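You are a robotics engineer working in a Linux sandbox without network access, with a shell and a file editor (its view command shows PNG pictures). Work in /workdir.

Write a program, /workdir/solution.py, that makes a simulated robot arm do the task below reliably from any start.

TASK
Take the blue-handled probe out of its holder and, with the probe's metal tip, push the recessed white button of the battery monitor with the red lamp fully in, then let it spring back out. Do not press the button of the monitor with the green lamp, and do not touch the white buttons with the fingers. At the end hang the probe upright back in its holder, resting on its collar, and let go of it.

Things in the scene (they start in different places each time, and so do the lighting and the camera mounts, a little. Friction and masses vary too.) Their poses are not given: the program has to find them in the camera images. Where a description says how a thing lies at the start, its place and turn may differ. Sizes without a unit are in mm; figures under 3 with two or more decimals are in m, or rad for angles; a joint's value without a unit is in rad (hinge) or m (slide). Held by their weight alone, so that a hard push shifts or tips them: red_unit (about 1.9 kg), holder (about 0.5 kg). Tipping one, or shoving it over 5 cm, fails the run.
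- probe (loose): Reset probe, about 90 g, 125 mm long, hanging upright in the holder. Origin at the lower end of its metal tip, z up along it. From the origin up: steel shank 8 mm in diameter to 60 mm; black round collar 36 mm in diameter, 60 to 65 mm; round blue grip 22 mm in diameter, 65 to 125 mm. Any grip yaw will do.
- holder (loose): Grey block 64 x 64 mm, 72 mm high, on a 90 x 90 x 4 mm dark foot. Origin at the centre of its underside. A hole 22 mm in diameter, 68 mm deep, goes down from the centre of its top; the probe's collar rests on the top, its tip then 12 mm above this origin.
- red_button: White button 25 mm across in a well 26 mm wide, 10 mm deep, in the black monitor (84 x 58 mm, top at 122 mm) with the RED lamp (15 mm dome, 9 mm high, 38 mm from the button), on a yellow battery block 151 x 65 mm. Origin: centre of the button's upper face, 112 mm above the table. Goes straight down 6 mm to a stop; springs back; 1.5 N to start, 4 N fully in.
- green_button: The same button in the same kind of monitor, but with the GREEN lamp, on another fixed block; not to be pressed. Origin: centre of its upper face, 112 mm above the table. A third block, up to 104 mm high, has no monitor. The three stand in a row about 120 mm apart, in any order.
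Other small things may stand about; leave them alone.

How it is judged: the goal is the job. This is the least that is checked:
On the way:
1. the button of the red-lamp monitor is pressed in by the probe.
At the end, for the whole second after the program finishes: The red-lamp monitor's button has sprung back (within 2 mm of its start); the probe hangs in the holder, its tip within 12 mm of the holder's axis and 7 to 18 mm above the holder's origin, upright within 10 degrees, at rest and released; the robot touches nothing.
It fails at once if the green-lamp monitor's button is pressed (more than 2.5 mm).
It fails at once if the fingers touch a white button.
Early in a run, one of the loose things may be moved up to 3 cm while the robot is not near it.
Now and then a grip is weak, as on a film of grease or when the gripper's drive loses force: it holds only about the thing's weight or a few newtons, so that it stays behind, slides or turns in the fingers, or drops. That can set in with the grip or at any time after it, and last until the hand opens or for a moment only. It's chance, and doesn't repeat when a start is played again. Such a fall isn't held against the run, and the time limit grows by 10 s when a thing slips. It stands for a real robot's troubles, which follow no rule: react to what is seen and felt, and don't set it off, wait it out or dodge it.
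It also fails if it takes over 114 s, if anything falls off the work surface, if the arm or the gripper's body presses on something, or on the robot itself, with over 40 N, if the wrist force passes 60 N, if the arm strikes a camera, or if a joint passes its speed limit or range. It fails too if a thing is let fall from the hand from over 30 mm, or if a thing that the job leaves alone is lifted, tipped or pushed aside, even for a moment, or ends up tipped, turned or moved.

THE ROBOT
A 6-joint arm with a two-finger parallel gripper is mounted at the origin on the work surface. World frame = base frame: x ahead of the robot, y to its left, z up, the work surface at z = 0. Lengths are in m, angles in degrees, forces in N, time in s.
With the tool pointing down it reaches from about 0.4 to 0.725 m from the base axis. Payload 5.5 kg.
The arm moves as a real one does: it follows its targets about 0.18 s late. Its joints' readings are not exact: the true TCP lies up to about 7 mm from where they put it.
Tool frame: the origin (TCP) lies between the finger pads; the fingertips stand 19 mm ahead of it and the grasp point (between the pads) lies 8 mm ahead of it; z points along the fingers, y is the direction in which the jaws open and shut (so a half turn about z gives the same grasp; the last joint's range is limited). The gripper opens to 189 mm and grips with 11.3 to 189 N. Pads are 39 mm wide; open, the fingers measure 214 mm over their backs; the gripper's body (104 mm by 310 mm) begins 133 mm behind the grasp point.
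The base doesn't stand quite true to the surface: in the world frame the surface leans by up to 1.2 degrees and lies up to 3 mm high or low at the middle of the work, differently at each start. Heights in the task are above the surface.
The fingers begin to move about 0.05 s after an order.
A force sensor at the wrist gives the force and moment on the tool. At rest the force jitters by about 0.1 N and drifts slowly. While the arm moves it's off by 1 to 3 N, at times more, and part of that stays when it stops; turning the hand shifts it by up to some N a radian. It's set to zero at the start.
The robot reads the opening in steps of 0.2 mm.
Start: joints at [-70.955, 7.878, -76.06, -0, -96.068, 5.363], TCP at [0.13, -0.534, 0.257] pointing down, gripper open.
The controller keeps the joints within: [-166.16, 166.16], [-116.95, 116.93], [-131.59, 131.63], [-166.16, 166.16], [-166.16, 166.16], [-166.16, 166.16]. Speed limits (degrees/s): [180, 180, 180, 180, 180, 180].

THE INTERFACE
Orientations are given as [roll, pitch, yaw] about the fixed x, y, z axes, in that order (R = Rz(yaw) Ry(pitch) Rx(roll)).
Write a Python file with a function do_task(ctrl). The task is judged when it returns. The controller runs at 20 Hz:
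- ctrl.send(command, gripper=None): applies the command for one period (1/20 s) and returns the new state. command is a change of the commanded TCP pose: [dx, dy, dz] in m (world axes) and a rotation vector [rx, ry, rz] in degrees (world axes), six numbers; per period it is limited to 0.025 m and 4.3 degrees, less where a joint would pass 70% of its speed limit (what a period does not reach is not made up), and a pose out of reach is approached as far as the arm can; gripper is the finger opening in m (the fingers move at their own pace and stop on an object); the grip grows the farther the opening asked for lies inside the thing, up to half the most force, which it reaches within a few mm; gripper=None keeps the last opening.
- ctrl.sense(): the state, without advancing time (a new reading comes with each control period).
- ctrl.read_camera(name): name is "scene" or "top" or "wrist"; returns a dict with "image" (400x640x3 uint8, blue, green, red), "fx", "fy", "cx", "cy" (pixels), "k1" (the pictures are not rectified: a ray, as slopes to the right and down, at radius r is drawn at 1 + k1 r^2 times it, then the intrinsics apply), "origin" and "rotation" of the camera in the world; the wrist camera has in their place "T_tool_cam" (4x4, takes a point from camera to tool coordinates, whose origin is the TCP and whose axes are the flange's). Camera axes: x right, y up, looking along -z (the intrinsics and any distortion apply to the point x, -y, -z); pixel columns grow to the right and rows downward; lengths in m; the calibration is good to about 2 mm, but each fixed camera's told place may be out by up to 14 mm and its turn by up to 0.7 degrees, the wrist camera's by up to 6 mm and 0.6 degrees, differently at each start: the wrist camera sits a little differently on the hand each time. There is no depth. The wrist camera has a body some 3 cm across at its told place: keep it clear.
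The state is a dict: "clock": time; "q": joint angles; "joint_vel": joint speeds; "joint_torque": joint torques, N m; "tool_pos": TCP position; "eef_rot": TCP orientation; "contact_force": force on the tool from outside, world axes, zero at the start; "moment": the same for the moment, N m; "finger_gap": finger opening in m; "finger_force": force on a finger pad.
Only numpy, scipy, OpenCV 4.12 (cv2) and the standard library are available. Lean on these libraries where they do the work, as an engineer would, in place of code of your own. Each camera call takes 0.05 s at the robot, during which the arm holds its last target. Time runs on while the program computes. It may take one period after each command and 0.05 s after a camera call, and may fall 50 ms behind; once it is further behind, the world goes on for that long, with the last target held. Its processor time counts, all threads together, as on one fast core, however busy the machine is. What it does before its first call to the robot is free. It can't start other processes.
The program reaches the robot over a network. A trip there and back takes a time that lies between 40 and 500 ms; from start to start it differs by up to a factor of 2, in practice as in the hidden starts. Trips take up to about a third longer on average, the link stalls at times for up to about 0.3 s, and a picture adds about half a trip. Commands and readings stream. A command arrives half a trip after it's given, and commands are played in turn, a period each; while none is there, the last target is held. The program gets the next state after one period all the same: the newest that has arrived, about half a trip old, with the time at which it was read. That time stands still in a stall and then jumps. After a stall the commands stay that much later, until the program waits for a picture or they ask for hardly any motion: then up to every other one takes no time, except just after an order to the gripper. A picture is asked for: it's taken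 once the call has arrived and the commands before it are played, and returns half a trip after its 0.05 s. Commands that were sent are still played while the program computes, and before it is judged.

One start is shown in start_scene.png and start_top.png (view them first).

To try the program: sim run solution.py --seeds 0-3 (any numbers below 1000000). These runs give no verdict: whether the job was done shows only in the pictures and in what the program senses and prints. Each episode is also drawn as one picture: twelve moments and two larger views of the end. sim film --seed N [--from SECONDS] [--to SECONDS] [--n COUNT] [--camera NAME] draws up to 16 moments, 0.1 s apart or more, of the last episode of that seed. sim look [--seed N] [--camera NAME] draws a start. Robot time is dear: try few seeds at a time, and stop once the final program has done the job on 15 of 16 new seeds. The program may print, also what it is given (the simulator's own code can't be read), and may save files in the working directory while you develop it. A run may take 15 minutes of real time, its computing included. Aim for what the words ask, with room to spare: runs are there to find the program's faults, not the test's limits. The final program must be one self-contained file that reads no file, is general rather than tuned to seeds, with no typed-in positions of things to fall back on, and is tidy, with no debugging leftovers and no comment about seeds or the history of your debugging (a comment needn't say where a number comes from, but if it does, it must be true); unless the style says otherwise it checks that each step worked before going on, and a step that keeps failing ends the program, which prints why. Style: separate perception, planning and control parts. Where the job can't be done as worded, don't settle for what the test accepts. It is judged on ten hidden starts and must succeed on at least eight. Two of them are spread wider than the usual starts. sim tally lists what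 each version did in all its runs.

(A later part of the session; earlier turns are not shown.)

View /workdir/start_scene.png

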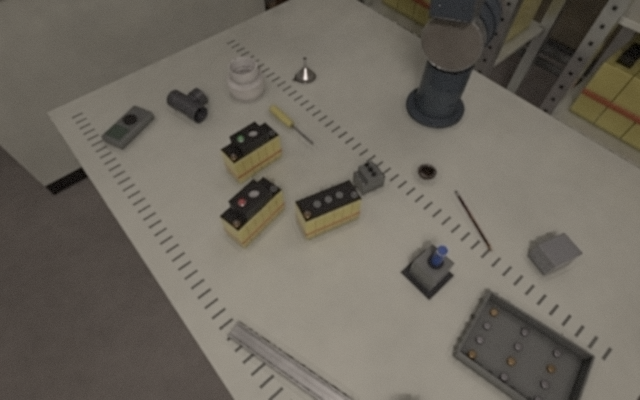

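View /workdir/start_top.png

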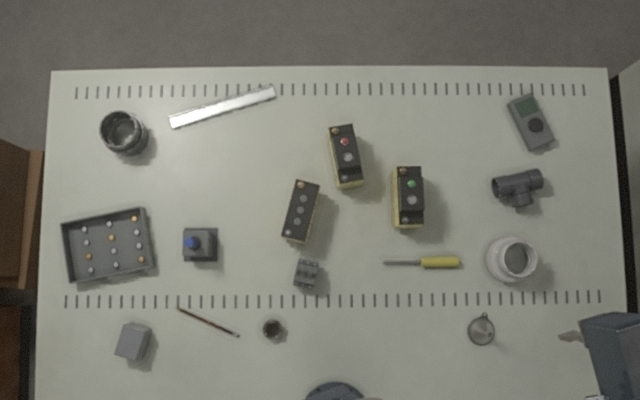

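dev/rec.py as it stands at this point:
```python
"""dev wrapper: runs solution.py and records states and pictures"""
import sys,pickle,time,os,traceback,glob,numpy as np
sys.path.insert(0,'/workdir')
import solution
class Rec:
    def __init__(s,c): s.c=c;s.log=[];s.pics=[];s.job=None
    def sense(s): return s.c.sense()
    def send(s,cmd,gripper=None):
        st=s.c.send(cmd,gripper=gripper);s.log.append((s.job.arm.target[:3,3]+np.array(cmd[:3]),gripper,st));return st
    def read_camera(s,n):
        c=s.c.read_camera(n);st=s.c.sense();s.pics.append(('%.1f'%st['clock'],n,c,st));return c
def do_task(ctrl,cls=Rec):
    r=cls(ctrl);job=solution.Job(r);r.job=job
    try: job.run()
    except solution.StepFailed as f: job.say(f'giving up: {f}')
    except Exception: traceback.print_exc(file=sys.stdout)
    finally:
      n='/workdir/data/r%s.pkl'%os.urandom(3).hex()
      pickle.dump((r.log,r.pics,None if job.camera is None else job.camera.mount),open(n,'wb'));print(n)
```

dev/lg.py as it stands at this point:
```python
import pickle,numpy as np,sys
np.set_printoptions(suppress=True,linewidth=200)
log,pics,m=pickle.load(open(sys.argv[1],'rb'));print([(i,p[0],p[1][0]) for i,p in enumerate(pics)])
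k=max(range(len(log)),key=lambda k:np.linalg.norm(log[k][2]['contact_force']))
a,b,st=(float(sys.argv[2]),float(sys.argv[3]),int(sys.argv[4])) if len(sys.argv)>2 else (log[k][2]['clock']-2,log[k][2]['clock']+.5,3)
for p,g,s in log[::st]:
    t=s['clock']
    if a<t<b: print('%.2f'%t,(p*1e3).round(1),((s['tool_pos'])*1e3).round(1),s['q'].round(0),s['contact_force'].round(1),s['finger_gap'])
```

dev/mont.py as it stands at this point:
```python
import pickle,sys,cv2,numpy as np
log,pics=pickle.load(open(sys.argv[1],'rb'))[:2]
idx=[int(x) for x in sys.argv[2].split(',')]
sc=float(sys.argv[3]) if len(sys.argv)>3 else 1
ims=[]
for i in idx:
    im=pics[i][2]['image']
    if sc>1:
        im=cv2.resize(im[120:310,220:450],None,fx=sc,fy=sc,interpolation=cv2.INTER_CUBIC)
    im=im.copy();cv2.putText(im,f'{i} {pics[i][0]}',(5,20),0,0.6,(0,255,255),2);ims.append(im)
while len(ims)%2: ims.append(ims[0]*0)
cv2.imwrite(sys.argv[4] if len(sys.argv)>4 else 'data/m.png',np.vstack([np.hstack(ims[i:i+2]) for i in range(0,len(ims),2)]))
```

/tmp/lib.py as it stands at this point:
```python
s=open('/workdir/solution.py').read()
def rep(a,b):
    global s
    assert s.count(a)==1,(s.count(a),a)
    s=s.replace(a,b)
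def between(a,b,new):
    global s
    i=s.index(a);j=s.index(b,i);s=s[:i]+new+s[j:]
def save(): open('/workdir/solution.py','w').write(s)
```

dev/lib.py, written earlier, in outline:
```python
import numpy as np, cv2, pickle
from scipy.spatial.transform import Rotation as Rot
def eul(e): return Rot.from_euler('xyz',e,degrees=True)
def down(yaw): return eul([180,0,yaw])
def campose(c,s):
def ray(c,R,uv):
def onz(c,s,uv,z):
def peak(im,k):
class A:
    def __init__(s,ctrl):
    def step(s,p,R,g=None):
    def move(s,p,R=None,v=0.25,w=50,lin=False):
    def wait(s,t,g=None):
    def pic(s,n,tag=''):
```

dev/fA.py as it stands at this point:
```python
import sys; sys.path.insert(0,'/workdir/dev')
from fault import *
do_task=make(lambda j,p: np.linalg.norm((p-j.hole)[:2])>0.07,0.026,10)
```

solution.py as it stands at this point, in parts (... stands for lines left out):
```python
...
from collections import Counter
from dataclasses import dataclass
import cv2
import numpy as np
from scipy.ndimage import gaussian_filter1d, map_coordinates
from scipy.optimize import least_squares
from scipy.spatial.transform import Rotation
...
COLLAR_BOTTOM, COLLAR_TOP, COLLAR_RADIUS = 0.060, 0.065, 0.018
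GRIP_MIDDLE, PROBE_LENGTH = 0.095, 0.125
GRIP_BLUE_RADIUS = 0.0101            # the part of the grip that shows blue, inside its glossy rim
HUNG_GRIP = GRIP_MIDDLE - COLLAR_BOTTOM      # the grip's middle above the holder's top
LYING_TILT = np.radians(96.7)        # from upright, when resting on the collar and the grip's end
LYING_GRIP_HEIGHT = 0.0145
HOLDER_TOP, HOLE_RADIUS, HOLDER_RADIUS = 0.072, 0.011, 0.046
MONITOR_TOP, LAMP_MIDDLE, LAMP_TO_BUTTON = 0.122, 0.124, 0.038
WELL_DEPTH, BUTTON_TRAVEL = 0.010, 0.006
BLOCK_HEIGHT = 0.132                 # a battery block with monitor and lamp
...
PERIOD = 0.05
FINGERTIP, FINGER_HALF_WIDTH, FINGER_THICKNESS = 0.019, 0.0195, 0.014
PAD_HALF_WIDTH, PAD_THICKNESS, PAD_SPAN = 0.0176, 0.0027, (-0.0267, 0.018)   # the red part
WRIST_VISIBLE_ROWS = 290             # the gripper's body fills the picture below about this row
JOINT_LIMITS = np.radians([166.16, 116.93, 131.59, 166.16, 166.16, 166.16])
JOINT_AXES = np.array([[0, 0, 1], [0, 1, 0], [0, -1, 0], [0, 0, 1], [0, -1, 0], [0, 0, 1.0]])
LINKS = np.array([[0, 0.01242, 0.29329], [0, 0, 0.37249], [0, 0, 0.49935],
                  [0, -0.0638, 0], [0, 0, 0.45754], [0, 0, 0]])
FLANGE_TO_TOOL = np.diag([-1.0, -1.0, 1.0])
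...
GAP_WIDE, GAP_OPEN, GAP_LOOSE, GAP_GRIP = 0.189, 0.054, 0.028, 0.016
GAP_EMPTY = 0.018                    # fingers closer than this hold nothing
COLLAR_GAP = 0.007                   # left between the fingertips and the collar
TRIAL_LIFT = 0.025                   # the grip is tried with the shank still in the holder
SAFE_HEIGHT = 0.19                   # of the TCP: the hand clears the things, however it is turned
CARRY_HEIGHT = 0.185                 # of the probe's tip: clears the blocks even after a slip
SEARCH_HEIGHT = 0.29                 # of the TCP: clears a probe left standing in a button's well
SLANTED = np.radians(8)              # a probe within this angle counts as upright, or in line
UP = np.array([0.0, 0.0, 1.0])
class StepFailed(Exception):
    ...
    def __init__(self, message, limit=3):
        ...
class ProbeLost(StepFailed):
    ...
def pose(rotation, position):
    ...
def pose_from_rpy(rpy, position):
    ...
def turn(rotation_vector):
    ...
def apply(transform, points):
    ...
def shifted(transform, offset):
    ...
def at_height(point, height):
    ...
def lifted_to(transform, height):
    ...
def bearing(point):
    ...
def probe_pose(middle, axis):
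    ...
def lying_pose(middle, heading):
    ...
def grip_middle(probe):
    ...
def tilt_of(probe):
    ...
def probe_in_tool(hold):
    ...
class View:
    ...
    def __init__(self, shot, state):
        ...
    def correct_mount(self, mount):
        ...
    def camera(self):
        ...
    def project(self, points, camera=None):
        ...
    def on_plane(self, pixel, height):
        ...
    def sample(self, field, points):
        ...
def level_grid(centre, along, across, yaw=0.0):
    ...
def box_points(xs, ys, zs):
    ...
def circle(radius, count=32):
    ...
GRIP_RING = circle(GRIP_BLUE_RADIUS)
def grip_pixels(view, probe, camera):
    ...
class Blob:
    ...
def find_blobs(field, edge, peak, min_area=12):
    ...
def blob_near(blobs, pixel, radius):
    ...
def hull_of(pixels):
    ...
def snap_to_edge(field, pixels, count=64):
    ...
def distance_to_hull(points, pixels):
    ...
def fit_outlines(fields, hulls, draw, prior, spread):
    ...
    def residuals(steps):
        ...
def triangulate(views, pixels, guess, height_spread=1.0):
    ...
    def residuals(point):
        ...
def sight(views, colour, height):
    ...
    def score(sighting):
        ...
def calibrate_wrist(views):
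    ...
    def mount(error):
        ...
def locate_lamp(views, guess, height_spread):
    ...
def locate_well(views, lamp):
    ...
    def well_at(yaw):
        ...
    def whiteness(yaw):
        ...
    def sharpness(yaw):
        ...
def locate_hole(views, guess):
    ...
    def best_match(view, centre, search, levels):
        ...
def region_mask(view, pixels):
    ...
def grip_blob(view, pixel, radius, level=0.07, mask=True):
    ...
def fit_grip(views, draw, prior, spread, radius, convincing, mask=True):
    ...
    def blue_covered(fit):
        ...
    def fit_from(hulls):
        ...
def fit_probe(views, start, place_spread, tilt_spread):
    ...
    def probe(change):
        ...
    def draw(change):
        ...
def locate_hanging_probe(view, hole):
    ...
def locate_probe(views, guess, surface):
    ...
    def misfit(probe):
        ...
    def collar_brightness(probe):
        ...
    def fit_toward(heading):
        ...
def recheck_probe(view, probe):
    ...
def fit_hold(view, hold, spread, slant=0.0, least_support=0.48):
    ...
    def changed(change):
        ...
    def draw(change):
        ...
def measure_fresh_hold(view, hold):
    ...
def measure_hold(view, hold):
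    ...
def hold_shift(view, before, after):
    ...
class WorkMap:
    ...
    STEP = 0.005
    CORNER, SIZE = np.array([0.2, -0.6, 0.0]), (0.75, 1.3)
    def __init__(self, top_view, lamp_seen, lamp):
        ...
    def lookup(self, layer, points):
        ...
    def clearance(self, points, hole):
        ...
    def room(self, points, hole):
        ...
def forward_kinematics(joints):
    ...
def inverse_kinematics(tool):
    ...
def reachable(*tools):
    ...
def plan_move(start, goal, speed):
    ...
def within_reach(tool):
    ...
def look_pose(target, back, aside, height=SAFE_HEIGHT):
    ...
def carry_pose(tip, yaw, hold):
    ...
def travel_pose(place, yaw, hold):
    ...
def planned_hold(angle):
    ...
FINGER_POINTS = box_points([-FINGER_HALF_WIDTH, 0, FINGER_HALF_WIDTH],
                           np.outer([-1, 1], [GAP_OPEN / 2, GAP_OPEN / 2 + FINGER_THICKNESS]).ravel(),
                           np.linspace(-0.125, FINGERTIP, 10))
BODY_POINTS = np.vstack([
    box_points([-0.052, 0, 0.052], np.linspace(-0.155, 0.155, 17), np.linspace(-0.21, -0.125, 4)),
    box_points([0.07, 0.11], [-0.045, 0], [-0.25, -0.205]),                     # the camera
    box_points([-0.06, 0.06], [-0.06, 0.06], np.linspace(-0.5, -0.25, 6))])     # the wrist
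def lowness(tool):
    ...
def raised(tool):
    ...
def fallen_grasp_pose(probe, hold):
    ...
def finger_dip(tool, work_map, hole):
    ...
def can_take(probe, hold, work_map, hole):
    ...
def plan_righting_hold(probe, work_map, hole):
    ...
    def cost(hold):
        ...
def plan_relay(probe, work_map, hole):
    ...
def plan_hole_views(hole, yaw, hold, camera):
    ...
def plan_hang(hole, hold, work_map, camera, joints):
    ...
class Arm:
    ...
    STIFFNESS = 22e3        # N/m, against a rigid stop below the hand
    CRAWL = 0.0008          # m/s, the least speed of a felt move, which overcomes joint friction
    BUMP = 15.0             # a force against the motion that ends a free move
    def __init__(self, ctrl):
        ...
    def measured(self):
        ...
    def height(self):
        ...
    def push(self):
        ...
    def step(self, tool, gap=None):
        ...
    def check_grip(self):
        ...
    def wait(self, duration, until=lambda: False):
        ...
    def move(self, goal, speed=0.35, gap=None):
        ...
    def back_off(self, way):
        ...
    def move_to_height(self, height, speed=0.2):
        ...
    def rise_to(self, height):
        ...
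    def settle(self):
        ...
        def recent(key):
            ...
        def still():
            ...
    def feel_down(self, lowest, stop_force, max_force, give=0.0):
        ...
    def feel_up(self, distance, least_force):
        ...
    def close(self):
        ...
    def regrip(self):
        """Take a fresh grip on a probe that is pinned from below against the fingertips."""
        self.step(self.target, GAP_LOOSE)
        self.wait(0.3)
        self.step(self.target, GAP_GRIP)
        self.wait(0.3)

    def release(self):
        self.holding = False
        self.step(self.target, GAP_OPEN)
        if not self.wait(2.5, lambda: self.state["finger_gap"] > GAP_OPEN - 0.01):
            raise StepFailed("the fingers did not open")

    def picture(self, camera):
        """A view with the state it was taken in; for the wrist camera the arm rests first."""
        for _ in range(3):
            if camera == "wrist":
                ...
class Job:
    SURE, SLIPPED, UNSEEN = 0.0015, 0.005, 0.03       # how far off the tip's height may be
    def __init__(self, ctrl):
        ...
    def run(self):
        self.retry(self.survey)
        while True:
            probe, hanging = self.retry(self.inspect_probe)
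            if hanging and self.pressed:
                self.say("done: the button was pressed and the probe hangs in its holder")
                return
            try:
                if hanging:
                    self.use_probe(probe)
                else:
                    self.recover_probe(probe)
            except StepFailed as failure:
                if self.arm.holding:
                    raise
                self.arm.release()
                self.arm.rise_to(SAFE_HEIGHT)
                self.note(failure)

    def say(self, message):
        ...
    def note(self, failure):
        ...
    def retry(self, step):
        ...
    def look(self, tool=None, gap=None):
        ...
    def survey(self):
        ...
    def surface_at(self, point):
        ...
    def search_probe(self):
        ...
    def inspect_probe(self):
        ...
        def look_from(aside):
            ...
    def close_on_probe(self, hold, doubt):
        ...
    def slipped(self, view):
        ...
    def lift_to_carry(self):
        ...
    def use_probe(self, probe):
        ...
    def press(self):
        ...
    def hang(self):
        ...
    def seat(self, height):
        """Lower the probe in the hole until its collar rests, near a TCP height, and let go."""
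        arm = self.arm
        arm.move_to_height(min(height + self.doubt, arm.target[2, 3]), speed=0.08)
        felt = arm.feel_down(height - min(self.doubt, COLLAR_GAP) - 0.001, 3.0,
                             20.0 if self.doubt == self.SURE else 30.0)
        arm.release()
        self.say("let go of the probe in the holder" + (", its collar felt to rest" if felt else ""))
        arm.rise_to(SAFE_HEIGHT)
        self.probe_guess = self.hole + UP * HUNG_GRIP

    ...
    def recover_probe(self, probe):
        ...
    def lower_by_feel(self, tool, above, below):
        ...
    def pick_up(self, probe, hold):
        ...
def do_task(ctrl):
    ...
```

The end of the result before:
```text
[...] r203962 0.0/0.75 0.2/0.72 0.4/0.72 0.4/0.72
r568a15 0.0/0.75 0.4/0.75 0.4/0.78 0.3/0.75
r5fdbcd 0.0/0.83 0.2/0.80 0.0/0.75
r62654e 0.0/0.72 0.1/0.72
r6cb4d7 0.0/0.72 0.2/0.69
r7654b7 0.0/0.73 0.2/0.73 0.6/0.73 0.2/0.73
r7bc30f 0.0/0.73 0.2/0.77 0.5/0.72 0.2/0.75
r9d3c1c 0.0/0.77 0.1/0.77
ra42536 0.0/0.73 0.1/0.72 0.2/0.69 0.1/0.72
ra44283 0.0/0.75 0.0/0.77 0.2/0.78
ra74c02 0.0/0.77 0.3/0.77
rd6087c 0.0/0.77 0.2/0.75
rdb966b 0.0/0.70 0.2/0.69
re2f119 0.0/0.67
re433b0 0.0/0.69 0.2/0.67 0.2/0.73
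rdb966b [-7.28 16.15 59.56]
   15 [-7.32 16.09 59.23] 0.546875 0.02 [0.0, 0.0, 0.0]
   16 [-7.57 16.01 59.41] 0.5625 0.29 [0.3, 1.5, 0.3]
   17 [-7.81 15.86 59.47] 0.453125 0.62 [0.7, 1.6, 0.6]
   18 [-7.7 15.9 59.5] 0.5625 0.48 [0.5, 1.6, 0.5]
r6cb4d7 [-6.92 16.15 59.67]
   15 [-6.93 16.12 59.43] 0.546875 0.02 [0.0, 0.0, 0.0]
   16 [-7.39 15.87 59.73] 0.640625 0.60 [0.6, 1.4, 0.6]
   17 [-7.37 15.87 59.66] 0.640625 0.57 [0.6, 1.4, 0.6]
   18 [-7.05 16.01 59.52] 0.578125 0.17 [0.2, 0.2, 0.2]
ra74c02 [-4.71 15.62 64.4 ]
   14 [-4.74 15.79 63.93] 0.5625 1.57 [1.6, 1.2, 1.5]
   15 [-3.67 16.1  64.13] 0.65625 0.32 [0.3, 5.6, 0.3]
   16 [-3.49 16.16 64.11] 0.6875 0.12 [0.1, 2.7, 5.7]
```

```bash
cd /workdir && cat dev/fE.py; python3 - <<'E'
import pickle
log,pics,m=pickle.load(open('data/r62654e.pkl','rb'))
for t,g,s in log:
    if 11.6<s['clock']<12.9 or 83.2<s['clock']<83.8: print(round(s['clock'],2),g,s['finger_gap'],s['finger_force'])
E
```

```text
import sys; sys.path.insert(0,'/workdir/dev')
from fault import *
do_task=make(lambda j,p: np.linalg.norm((p-j.well)[:2])<0.01 and j.arm.height<j.well[2]+0.084 and j.arm.push>1.2,0.0235,10**6)
11.63 0.03497 0.05394 0.0
11.68 0.0302275 0.05394 0.0
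11.74 0.025485 0.05394 0.0
11.79 0.020742499999999997 0.05394 0.0
11.84 0.016 0.05394 0.0
11.89 None 0.052235 0.0
11.94 None 0.04867 0.0
11.97 None 0.046035 0.0
12.03 None 0.04154 0.0
12.07 None 0.03689 0.0
12.12 None 0.032085 0.0
12.18 None 0.027435 0.0
12.24 None 0.02108 79.39935819245875
12.76 None 0.02077 94.33086544275284
12.81 None 0.02077 94.32982563972473
12.86 None 0.02077 94.33121234178543
83.22 None 0.02077 94.3294009566307
83.27 None 0.02077 94.329814016819
83.32 None 0.02077 94.32969957590103
83.38 None 0.02077 94.330053627491
83.42 None 0.02077 94.3283200263977
83.49 0.054 0.02077 94.32694584131241
83.54 None 0.02077 94.32519793510437
83.59 None 0.02077 94.32247549295425
83.6 None 0.02077 94.3224236369133
83.64 None 0.02077 94.32336509227753
83.69 None 0.02077 94.3241411447525
83.74 None 0.02077 94.31990146636963
83.79 None 0.02201 0.002500059999874793
```

```bash
cd /workdir && cat > dev/fF.py <<'E'
"""dev only: hold the probe with a barely touching grip from above the button until the hand is next ordered"""
import sys; sys.path.insert(0,'/workdir/dev')
import rec, numpy as np
class F(rec.Rec):
    gap=None;over=False;n=0
    def send(s,cmd,gripper=None):
        j=s.job;st=j.arm.state
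        if s.gap is not None and gripper is not None: s.over=True
        if not s.over:
            if s.gap is None and j.arm.holding and np.linalg.norm((j.arm.target[:3,3]-j.well)[:2])<0.01 and j.arm.target[2,3]<j.well[2]+0.1:
                s.gap=0.0213;gripper=s.gap
            elif s.gap is not None:
                s.n+=1
                if s.n%10==0:
                    print('   t %.1f cmd %.2f force %.2f gap %.2f push %.1f z %.1f'%(st['clock'],s.gap*1e3,st['finger_force'],st['finger_gap']*1e3,j.arm.push,j.arm.height*1e3))
                    if st['finger_force']>2.0: s.gap+=max(0.00002,min(0.0003,(st['finger_force']-1.3)/45e3));gripper=s.gap
        return super().send(cmd,gripper)
def do_task(ctrl): rec.do_task(ctrl,F)
E
sim run dev/fF.py --seeds 14
```

```text
seed 14: ran (54.84 s, 0.41 s of it while the program computed)
  peaks (forces smoothed over 0.04 s; joint_speed as a share of its limit): {'wrist_N': 23.74, 'joint_speed': 0.22}
  printed:
    [  7.1 s] red button's well at [ 0.6732 -0.0213  0.1296]
    [ 11.1 s] probe's grip at [0.444  0.3203 0.1077], 1 degrees from upright
    [ 14.3 s] holding the probe, 1 degrees to the fingers
       t 21.0 cmd 21.30 force 94.36 gap 20.77 push 0.2 z 244.3
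       t 21.5 cmd 21.60 force 14.47 gap 21.70 push -1.4 z 225.1
       t 22.0 cmd 21.89 force 7.54 gap 21.70 push 0.3 z 224.5
       t 22.5 cmd 22.03 force 2.31 gap 22.01 push 0.0 z 222.7
       t 23.0 cmd 22.05 force 0.00 gap 22.01 push 1.4 z 222.0
       t 23.5 cmd 22.05 force 0.01 gap 22.01 push 1.6 z 220.3
       t 24.0 cmd 22.05 force 0.00 gap 22.01 push 1.5 z 218.8
       t 24.5 cmd 22.05 force 0.01 gap 22.01 push 1.3 z 217.4
       t 25.0 cmd 22.05 force 0.01 gap 22.01 push 1.7 z 216.1
       t 25.4 cmd 22.05 force 0.07 gap 22.01 push 1.3 z 212.5
       t 26.0 cmd 22.05 force 0.08 gap 22.01 push 1.4 z 211.6
       t 26.5 cmd 22.05 force 0.08 gap 22.01 push 1.5 z 211.0
    [ 26.7 s] the probe is sliding in the fingers; pushing on until they meet its collar
       t 27.0 cmd 22.05 force 0.08 gap 22.01 push 1.6 z 210.3
       t 27.5 cmd 22.05 force 0.10 gap 22.01 push 1.8 z 208.7
       t 28.0 cmd 22.05 force 0.10 gap 22.01 push 1.4 z 207.3
       t 28.5 cmd 22.05 force 0.11 gap 22.01 push 1.6 z 205.9
       t 28.8 cmd 22.05 force 0.12 gap 22.01 push 1.7 z 205.1
       t 29.5 cmd 22.05 force 0.01 gap 22.01 push 1.5 z 203.4
       t 30.0 cmd 22.05 force 0.21 gap 22.01 push 1.7 z 201.9
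       t 30.5 cmd 22.05 force 0.48 gap 22.01 push 2.4 z 200.6
       t 31.0 cmd 22.05 force 0.77 gap 22.01 push 3.4 z 199.2
       t 31.5 cmd 22.05 force 1.08 gap 22.01 push 3.7 z 197.7
       t 31.9 cmd 22.05 force 1.32 gap 22.01 push 4.2 z 196.5
    [ 34.3 s] pressed: first touch 2.8 mm down the well, stop 21.5 mm further, rebound felt for 5.1 mm
    [ 37.8 s] the probe has moved 7 mm and -1 degrees in the fingers
    [ 49.0 s] let go of the probe in the holder, its collar felt to rest
    [ 53.4 s] probe's grip at [0.4498 0.3062 0.1059], 1 degrees from upright
    [ 53.4 s] done: the button was pressed and the probe hangs in its holder
    /workdir/data/r304828.pkl
seed 14 drawn, picture: /workdir/pics/film_25_14.png
1 run
```

```bash
cd /workdir && python3 dev/lg.py data/r304828.pkl 37 50 6; python3 - <<'E'
import pickle
log,pics,m=pickle.load(open('data/r304828.pkl','rb'))
for i,p in enumerate(pics): print(i,p[0],p[1],p[3]['finger_gap'],p[3]['tool_pos'].round(4))
E
python3 dev/mont.py data/r304828.pkl 4,8,9,10,11,12
```

View /workdir/data/m.png

```text
[(0, '0.7', 't'), (1, '1.3', 's'), (2, '5.2', 'w'), (3, '7.1', 'w'), (4, '9.4', 'w'), (5, '11.1', 'w'), (6, '14.3', 'w'), (7, '15.7', 'w'), (8, '19.5', 'w'), (9, '37.8', 'w'), (10, '45.1', 'w'), (11, '51.5', 'w'), (12, '53.4', 'w')]
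37.88 [419.9 303.  273.1] [419.2 302.1 276.5] [ 42.   2. -80.  -0. -97.   6.] [ 0.7  0.2 -1.3] 0.02077
38.17 [428.4 309.7 240.7] [419.1 302.1 276.4] [ 42.   2. -80.  -0. -97.   6.] [ 0.7  0.2 -1.3] 0.02077
38.49 [438.5 317.7 202. ] [421.7 304.4 268.9] [ 42.   2. -81.  -0. -96.   6.] [0.4 0.7 0.8] 0.02077
38.81 [441.3 319.9 188.8] [430.3 312.  232.6] [ 42.   3. -84.  -0. -92.   6.] [ 0.7  0.7 -1.1] 0.02077
39.10 [441.3 319.9 167.6] [438.1 319.  200.7] [ 42.   5. -86.  -0. -88.   6.] [ 1.  -0.3 -3. ] 0.02077
39.35 [441.3 319.9 162.3] [440.6 320.4 189.2] [ 41.   5. -87.  -0. -87.   6.] [ 0.6 -0.  -0.5] 0.02077
39.70 [441.3 319.9 162.3] [441. 320. 167.] [ 41.   5. -89.  -0. -84.   6.] [ 0.9  0.6 -2.5] 0.02077
39.99 [441.3 319.9 162.3] [441.  320.  162.9] [ 41.   5. -90.  -0. -84.   6.] [ 0.3  0.5 -1.4] 0.02077
40.31 [441.3 319.9 160.8] [441.1 320.  162.7] [ 41.   5. -90.  -0. -84.   6.] [ 0.5  0.3 -1.4] 0.02077
40.61 [441.3 319.9 160.1] [441.  320.  162.7] [ 41.   5. -90.  -0. -84.   6.] [ 0.5  0.5 -1.1] 0.02077
40.84 [441.3 319.9 158.8] [441.  320.  161.3] [ 41.   5. -90.  -0. -84.   6.] [ 0.4  0.4 -1.5] 0.02077
41.21 [441.3 319.9 158. ] [441.  320.  160.4] [ 41.   6. -90.  -0. -83.   6.] [ 0.8  0.5 -1.2] 0.02077
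41.49 [441.3 319.9 157. ] [441.1 320.  159.3] [ 41.   6. -90.  -0. -83.   6.] [-0.3  1.6 -1.6] 0.02077
41.81 [441.3 319.9 156.1] [441.3 319.7 158.3] [ 41.   6. -90.  -0. -83.   6.] [ 0.4  0.2 -1.2] 0.02077
42.04 [441.3 319.9 155. ] [441.3 319.7 157.5] [ 41.   6. -90.  -0. -83.   6.] [ 0.4  0.2 -1.2] 0.02077
42.40 [441.3 319.9 154. ] [441.3 319.7 156.2] [ 41.   6. -90.  -0. -83.   6.] [ 0.7  0.3 -1.2] 0.02077
42.70 [441.3 319.9 153.1] [441.3 319.7 155.4] [ 41.   6. -90.  -0. -83.   6.] [ 0.6  0.1 -1.2] 0.02077
43.01 [441.3 319.9 152.1] [441.3 319.7 154.2] [ 41.   6. -90.  -0. -83.   6.] [ 0.4  0.  -1.4] 0.02077
43.23 [441.3 319.9 151.2] [441.3 319.7 153.5] [ 41.   6. -90.  -0. -83.   6.] [ 0.3 -0.1 -1.2] 0.02077
43.57 [441.3 319.9 150. ] [441.3 319.7 152.3] [ 41.   6. -91.  -0. -83.   6.] [ 0.5  0.2 -1.1] 0.02077
43.84 [441.3 319.9 149.8] [441.3 319.7 151.6] [ 41.   6. -91.  -0. -82.   6.] [ 0.7 -0.  -1.2] 0.02077
44.19 [441.3 319.9 149.6] [441.3 319.7 150.4] [ 41.   6. -91.  -0. -82.   6.] [ 0.4  0.2 -1.5] 0.02077
44.50 [441.3 319.9 149.6] [441.3 319.7 150.2] [ 41.   6. -91.  -0. -82.   6.] [ 0.3  0.4 -1.2] 0.02077
45.28 [441.3 319.9 138.2] [441.3 319.7 150. ] [ 41.   6. -91.  -0. -82.   6.] [ 0.5  0.4 -1.4] 0.02077
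45.66 [441.3 319.9 116.1] [441.4 319.8 148.9] [ 41.   6. -91.  -0. -82.   6.] [ 0.3  0.2 -0.7] 0.02077
45.96 [441.3 319.9 101.7] [441.3 319.7 134.5] [ 41.   6. -92.  -0. -81.   6.] [ 0.7  0.7 -0.5] 0.02077
46.29 [441.3 319.9 101.1] [441.3 319.7 112.8] [ 41.   7. -94.  -0. -78.   6.] [ 0.4  0.5 -1.3] 0.02077
46.57 [441.3 319.9 100.9] [441.3 319.6 102.6] [ 41.   7. -95.  -0. -77.   6.] [ 0.5  0.5 -1.9] 0.02077
46.86 [441.3 319.9  99.8] [441.3 319.7 101.6] [ 41.   7. -95.  -0. -77.   6.] [ 0.6 -0.  -1.6] 0.02077
47.11 [441.3 319.9  99.5] [441.3 319.7 101.2] [ 41.   7. -95.  -0. -77.   6.] [ 0.3  0.3 -1.2] 0.02077
47.49 [441.3 319.9  98.4] [441.3 319.7 100.1] [ 41.   7. -95.  -0. -77.   6.] [ 0.9  0.3 -1.2] 0.02077
47.74 [441.3 319.9  97.9] [441.3 319.7  99.7] [ 41.   7. -95.  -0. -77.   6.] [ 0.8 -0.1 -1.2] 0.02077
48.02 [441.3 319.9  97.1] [441.3 319.7  98.8] [ 41.   7. -95.  -0. -76.   6.] [ 0.6  0.1 -1.2] 0.02077
48.38 [441.3 319.9  96.5] [441.3 319.7  98.1] [ 41.   7. -95.  -0. -76.   6.] [ 0.4  0.2 -1.3] 0.02077
48.67 [441.3 319.9  96.1] [441.4 319.7  97.9] [ 41.   7. -95.  -0. -76.   6.] [-1.4 -0.9  9. ] 0.02077
48.94 [441.3 319.9  96.1] [441.7 320.1  97.8] [ 41.   7. -95.  -0. -76.   6.] [-2.   3.1 14.5] 0.02573
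49.29 [441.3 319.9 112.6] [442.3 320.6  97.9] [ 41.   7. -95.  -0. -76.   6.] [-3.6  5.7 22.5] 0.05394
49.58 [441.3 319.9 165.7] [442.3 320.6  97.9] [ 41.   7. -95.  -0. -76.   6.] [-3.6  5.9 22.7] 0.05394
49.83 [441.5 318.5 190. ] [438.2 316.9 108.9] [ 41.   7. -94.  -0. -78.   6.] [ 0.5 -0.1 -2.8] 0.05394
0 0.7 top 0.188635 [ 0.1301 -0.5342  0.257 ]
1 1.3 scene 0.188635 [ 0.1301 -0.5342  0.257 ]
2 5.2 wrist 0.188635 [ 0.6179 -0.0882  0.1904]
3 7.1 wrist 0.188635 [0.6195 0.0317 0.1906]
4 9.4 wrist 0.05394 [0.4525 0.2355 0.1904]
5 11.1 wrist 0.05394 [0.3872 0.3239 0.1902]
6 14.3 wrist 0.02077 [0.4443 0.3199 0.1043]
7 15.7 wrist 0.02077 [0.4442 0.3198 0.1289]
8 19.5 wrist 0.02077 [ 0.6225 -0.019   0.2765]
9 37.8 wrist 0.02077 [0.4192 0.302  0.2765]
10 45.1 wrist 0.02077 [0.4413 0.3197 0.15  ]
11 51.5 wrist 0.05394 [0.4541 0.2366 0.1905]
12 53.4 wrist 0.05394 [0.3889 0.3247 0.19  ]
```

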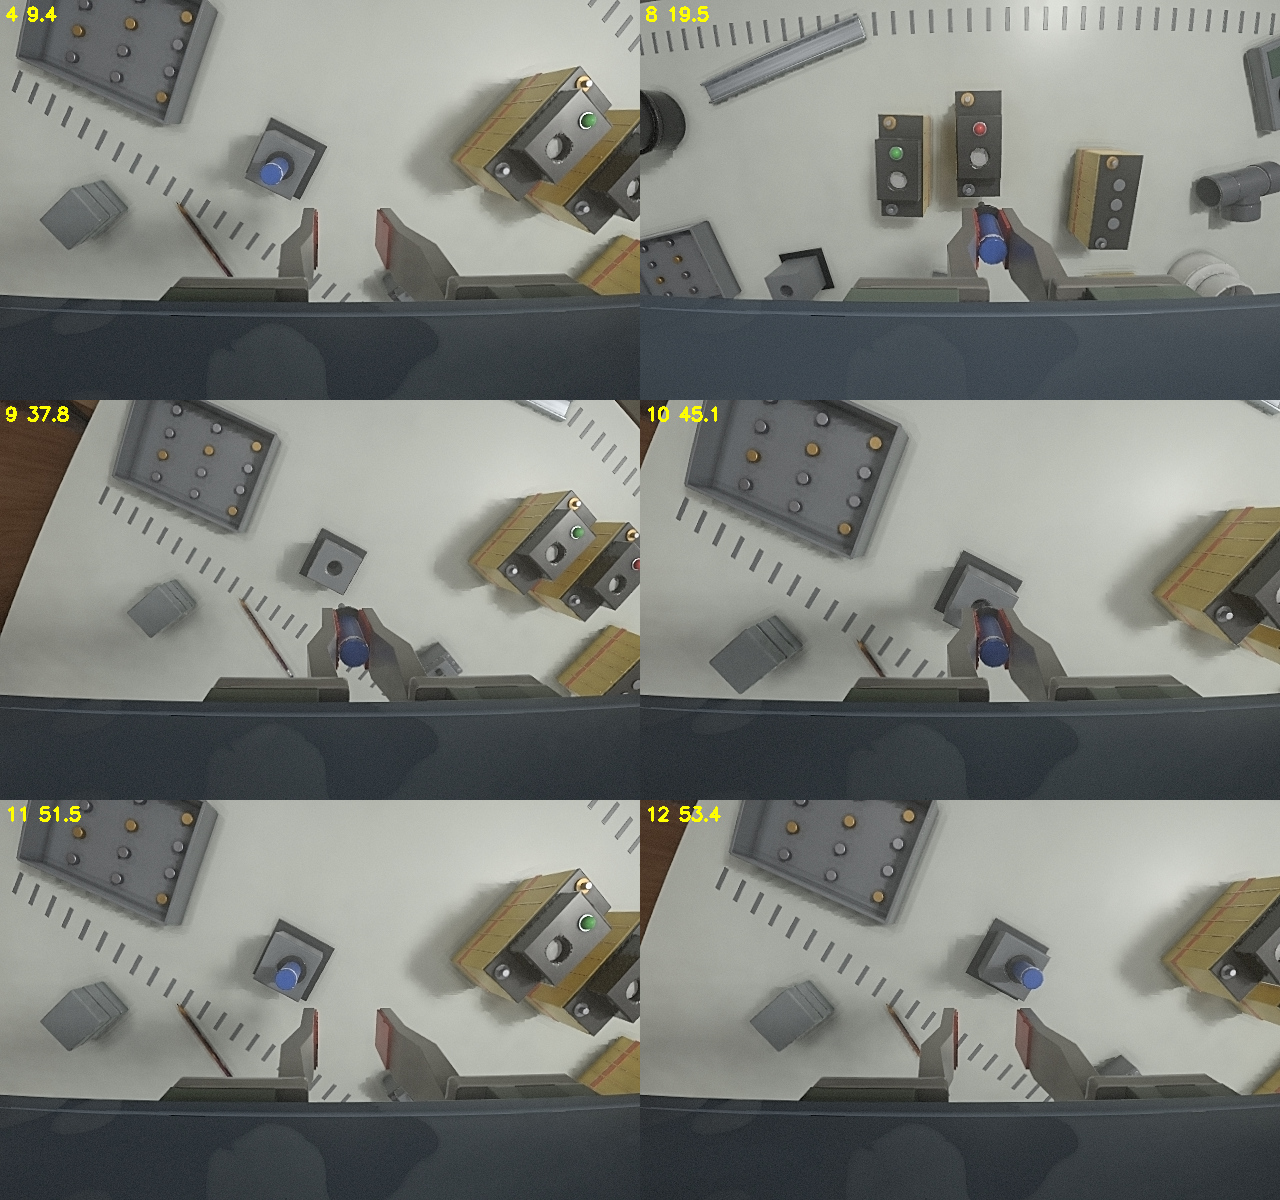

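```bash
cd /workdir && cat > /tmp/ed.py <<'E'
from lib import *
rep('''    def release(self):
        self.holding = False
        self.step(self.target, GAP_OPEN)
        if not self.wait(2.5, lambda: self.state["finger_gap"] > GAP_OPEN - 0.01):
''','''    def release(self, gap=GAP_OPEN):
        self.holding = False
        self.step(self.target, gap)
        if not self.wait(2.5, lambda: self.state["finger_gap"] > 0.85 * gap):
''')
rep('''        arm.release()
        self.say("let go of the probe in the holder" + (", its collar felt to rest" if felt else ""))
        arm.rise_to(SAFE_HEIGHT)
''','''        arm.release(GAP_LOOSE)      # fingertips that bear on the collar would drag it if opened wide
        self.say("let go of the probe in the holder" + (", its collar felt to rest" if felt else ""))
        arm.move(shifted(arm.target, UP * 0.015))
        arm.move(lifted_to(arm.target, SAFE_HEIGHT), speed=0.2, gap=GAP_OPEN)
''')
save()
E
cd /tmp && python3 ed.py && cd /workdir && python3 - <<'E'
import ast,re,collections
src=open('solution.py').read();t=ast.parse(src)
words=collections.Counter(re.findall(r'[A-Za-z_]\w*',src))
names=set()
for n in ast.walk(t):
    if isinstance(n,(ast.FunctionDef,ast.ClassDef)): names.add(n.name)
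    if isinstance(n,ast.Name) and isinstance(n.ctx,ast.Store): names.add(n.id)
    if isinstance(n,ast.Attribute) and isinstance(n.ctx,ast.Store): names.add(n.attr)
    if isinstance(n,ast.alias): names.add(n.asname or n.name)
print([n for n in names if words[n]<2]); print(max(map(len,src.splitlines())))
E
sim run dev/fF.py --seeds 15 | grep -v "   t "; sim run dev/fA.py --seeds 16
```

```text
['do_task']
108
seed 15: ran (54.91 s, 0.13 s of it while the program computed)
  peaks (forces smoothed over 0.04 s; joint_speed as a share of its limit): {'wrist_N': 20.72, 'joint_speed': 0.24}
  printed:
    [  5.8 s] red button's well at [ 0.4887 -0.2291  0.1181]
    [  9.9 s] probe's grip at [0.4632 0.1491 0.1123], 1 degrees from upright
    [ 13.0 s] holding the probe, 1 degrees to the fingers
    [ 28.5 s] the probe is sliding in the fingers; pushing on until they meet its collar
    [ 35.2 s] pressed: first touch 6.0 mm down the well, stop 15.2 mm further, rebound felt for 3.7 mm
    [ 38.4 s] the probe has moved 7 mm and 1 degrees in the fingers
    [ 50.8 s] let go of the probe in the holder, its collar felt to rest
    [ 53.4 s] done: the button was pressed and the probe hangs in its holder
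    /workdir/data/r6e6b9d.pkl
seed 15 drawn, picture: /workdir/pics/film_26_15.png
1 run
seed 16: ran (37.17 s, 0.55 s of it while the program computed)
  peaks (forces smoothed over 0.04 s; joint_speed as a share of its limit): {'wrist_N': 7.26, 'joint_speed': 0.23}
  printed:
    [  7.1 s] red button's well at [0.6693 0.0262 0.1294]
    [ 11.1 s] probe's grip at [0.482  0.2    0.1117], 1 degrees from upright
    [ 14.3 s] holding the probe, 1 degrees to the fingers
       INJECT at 17.3167 [0.53198052 0.13585448 0.27601551]
    [ 19.8 s] the probe slipped out of the fingers
    [ 24.9 s] probe's grip at [0.5369 0.029  0.0206], 97 degrees from upright
    [ 25.1 s] the fallen probe lies where the hand cannot safely take it
    [ 30.0 s] probe's grip at [0.5366 0.0287 0.0205], 97 degrees from upright
    [ 30.2 s] the fallen probe lies where the hand cannot safely take it
    [ 35.2 s] probe's grip at [0.537  0.0286 0.0206], 97 degrees from upright
    [ 35.4 s] giving up: the fallen probe lies where the hand cannot safely take it
    /workdir/data/r767c05.pkl
seed 16 drawn, picture: /workdir/pics/film_27_16.png
1 run
```

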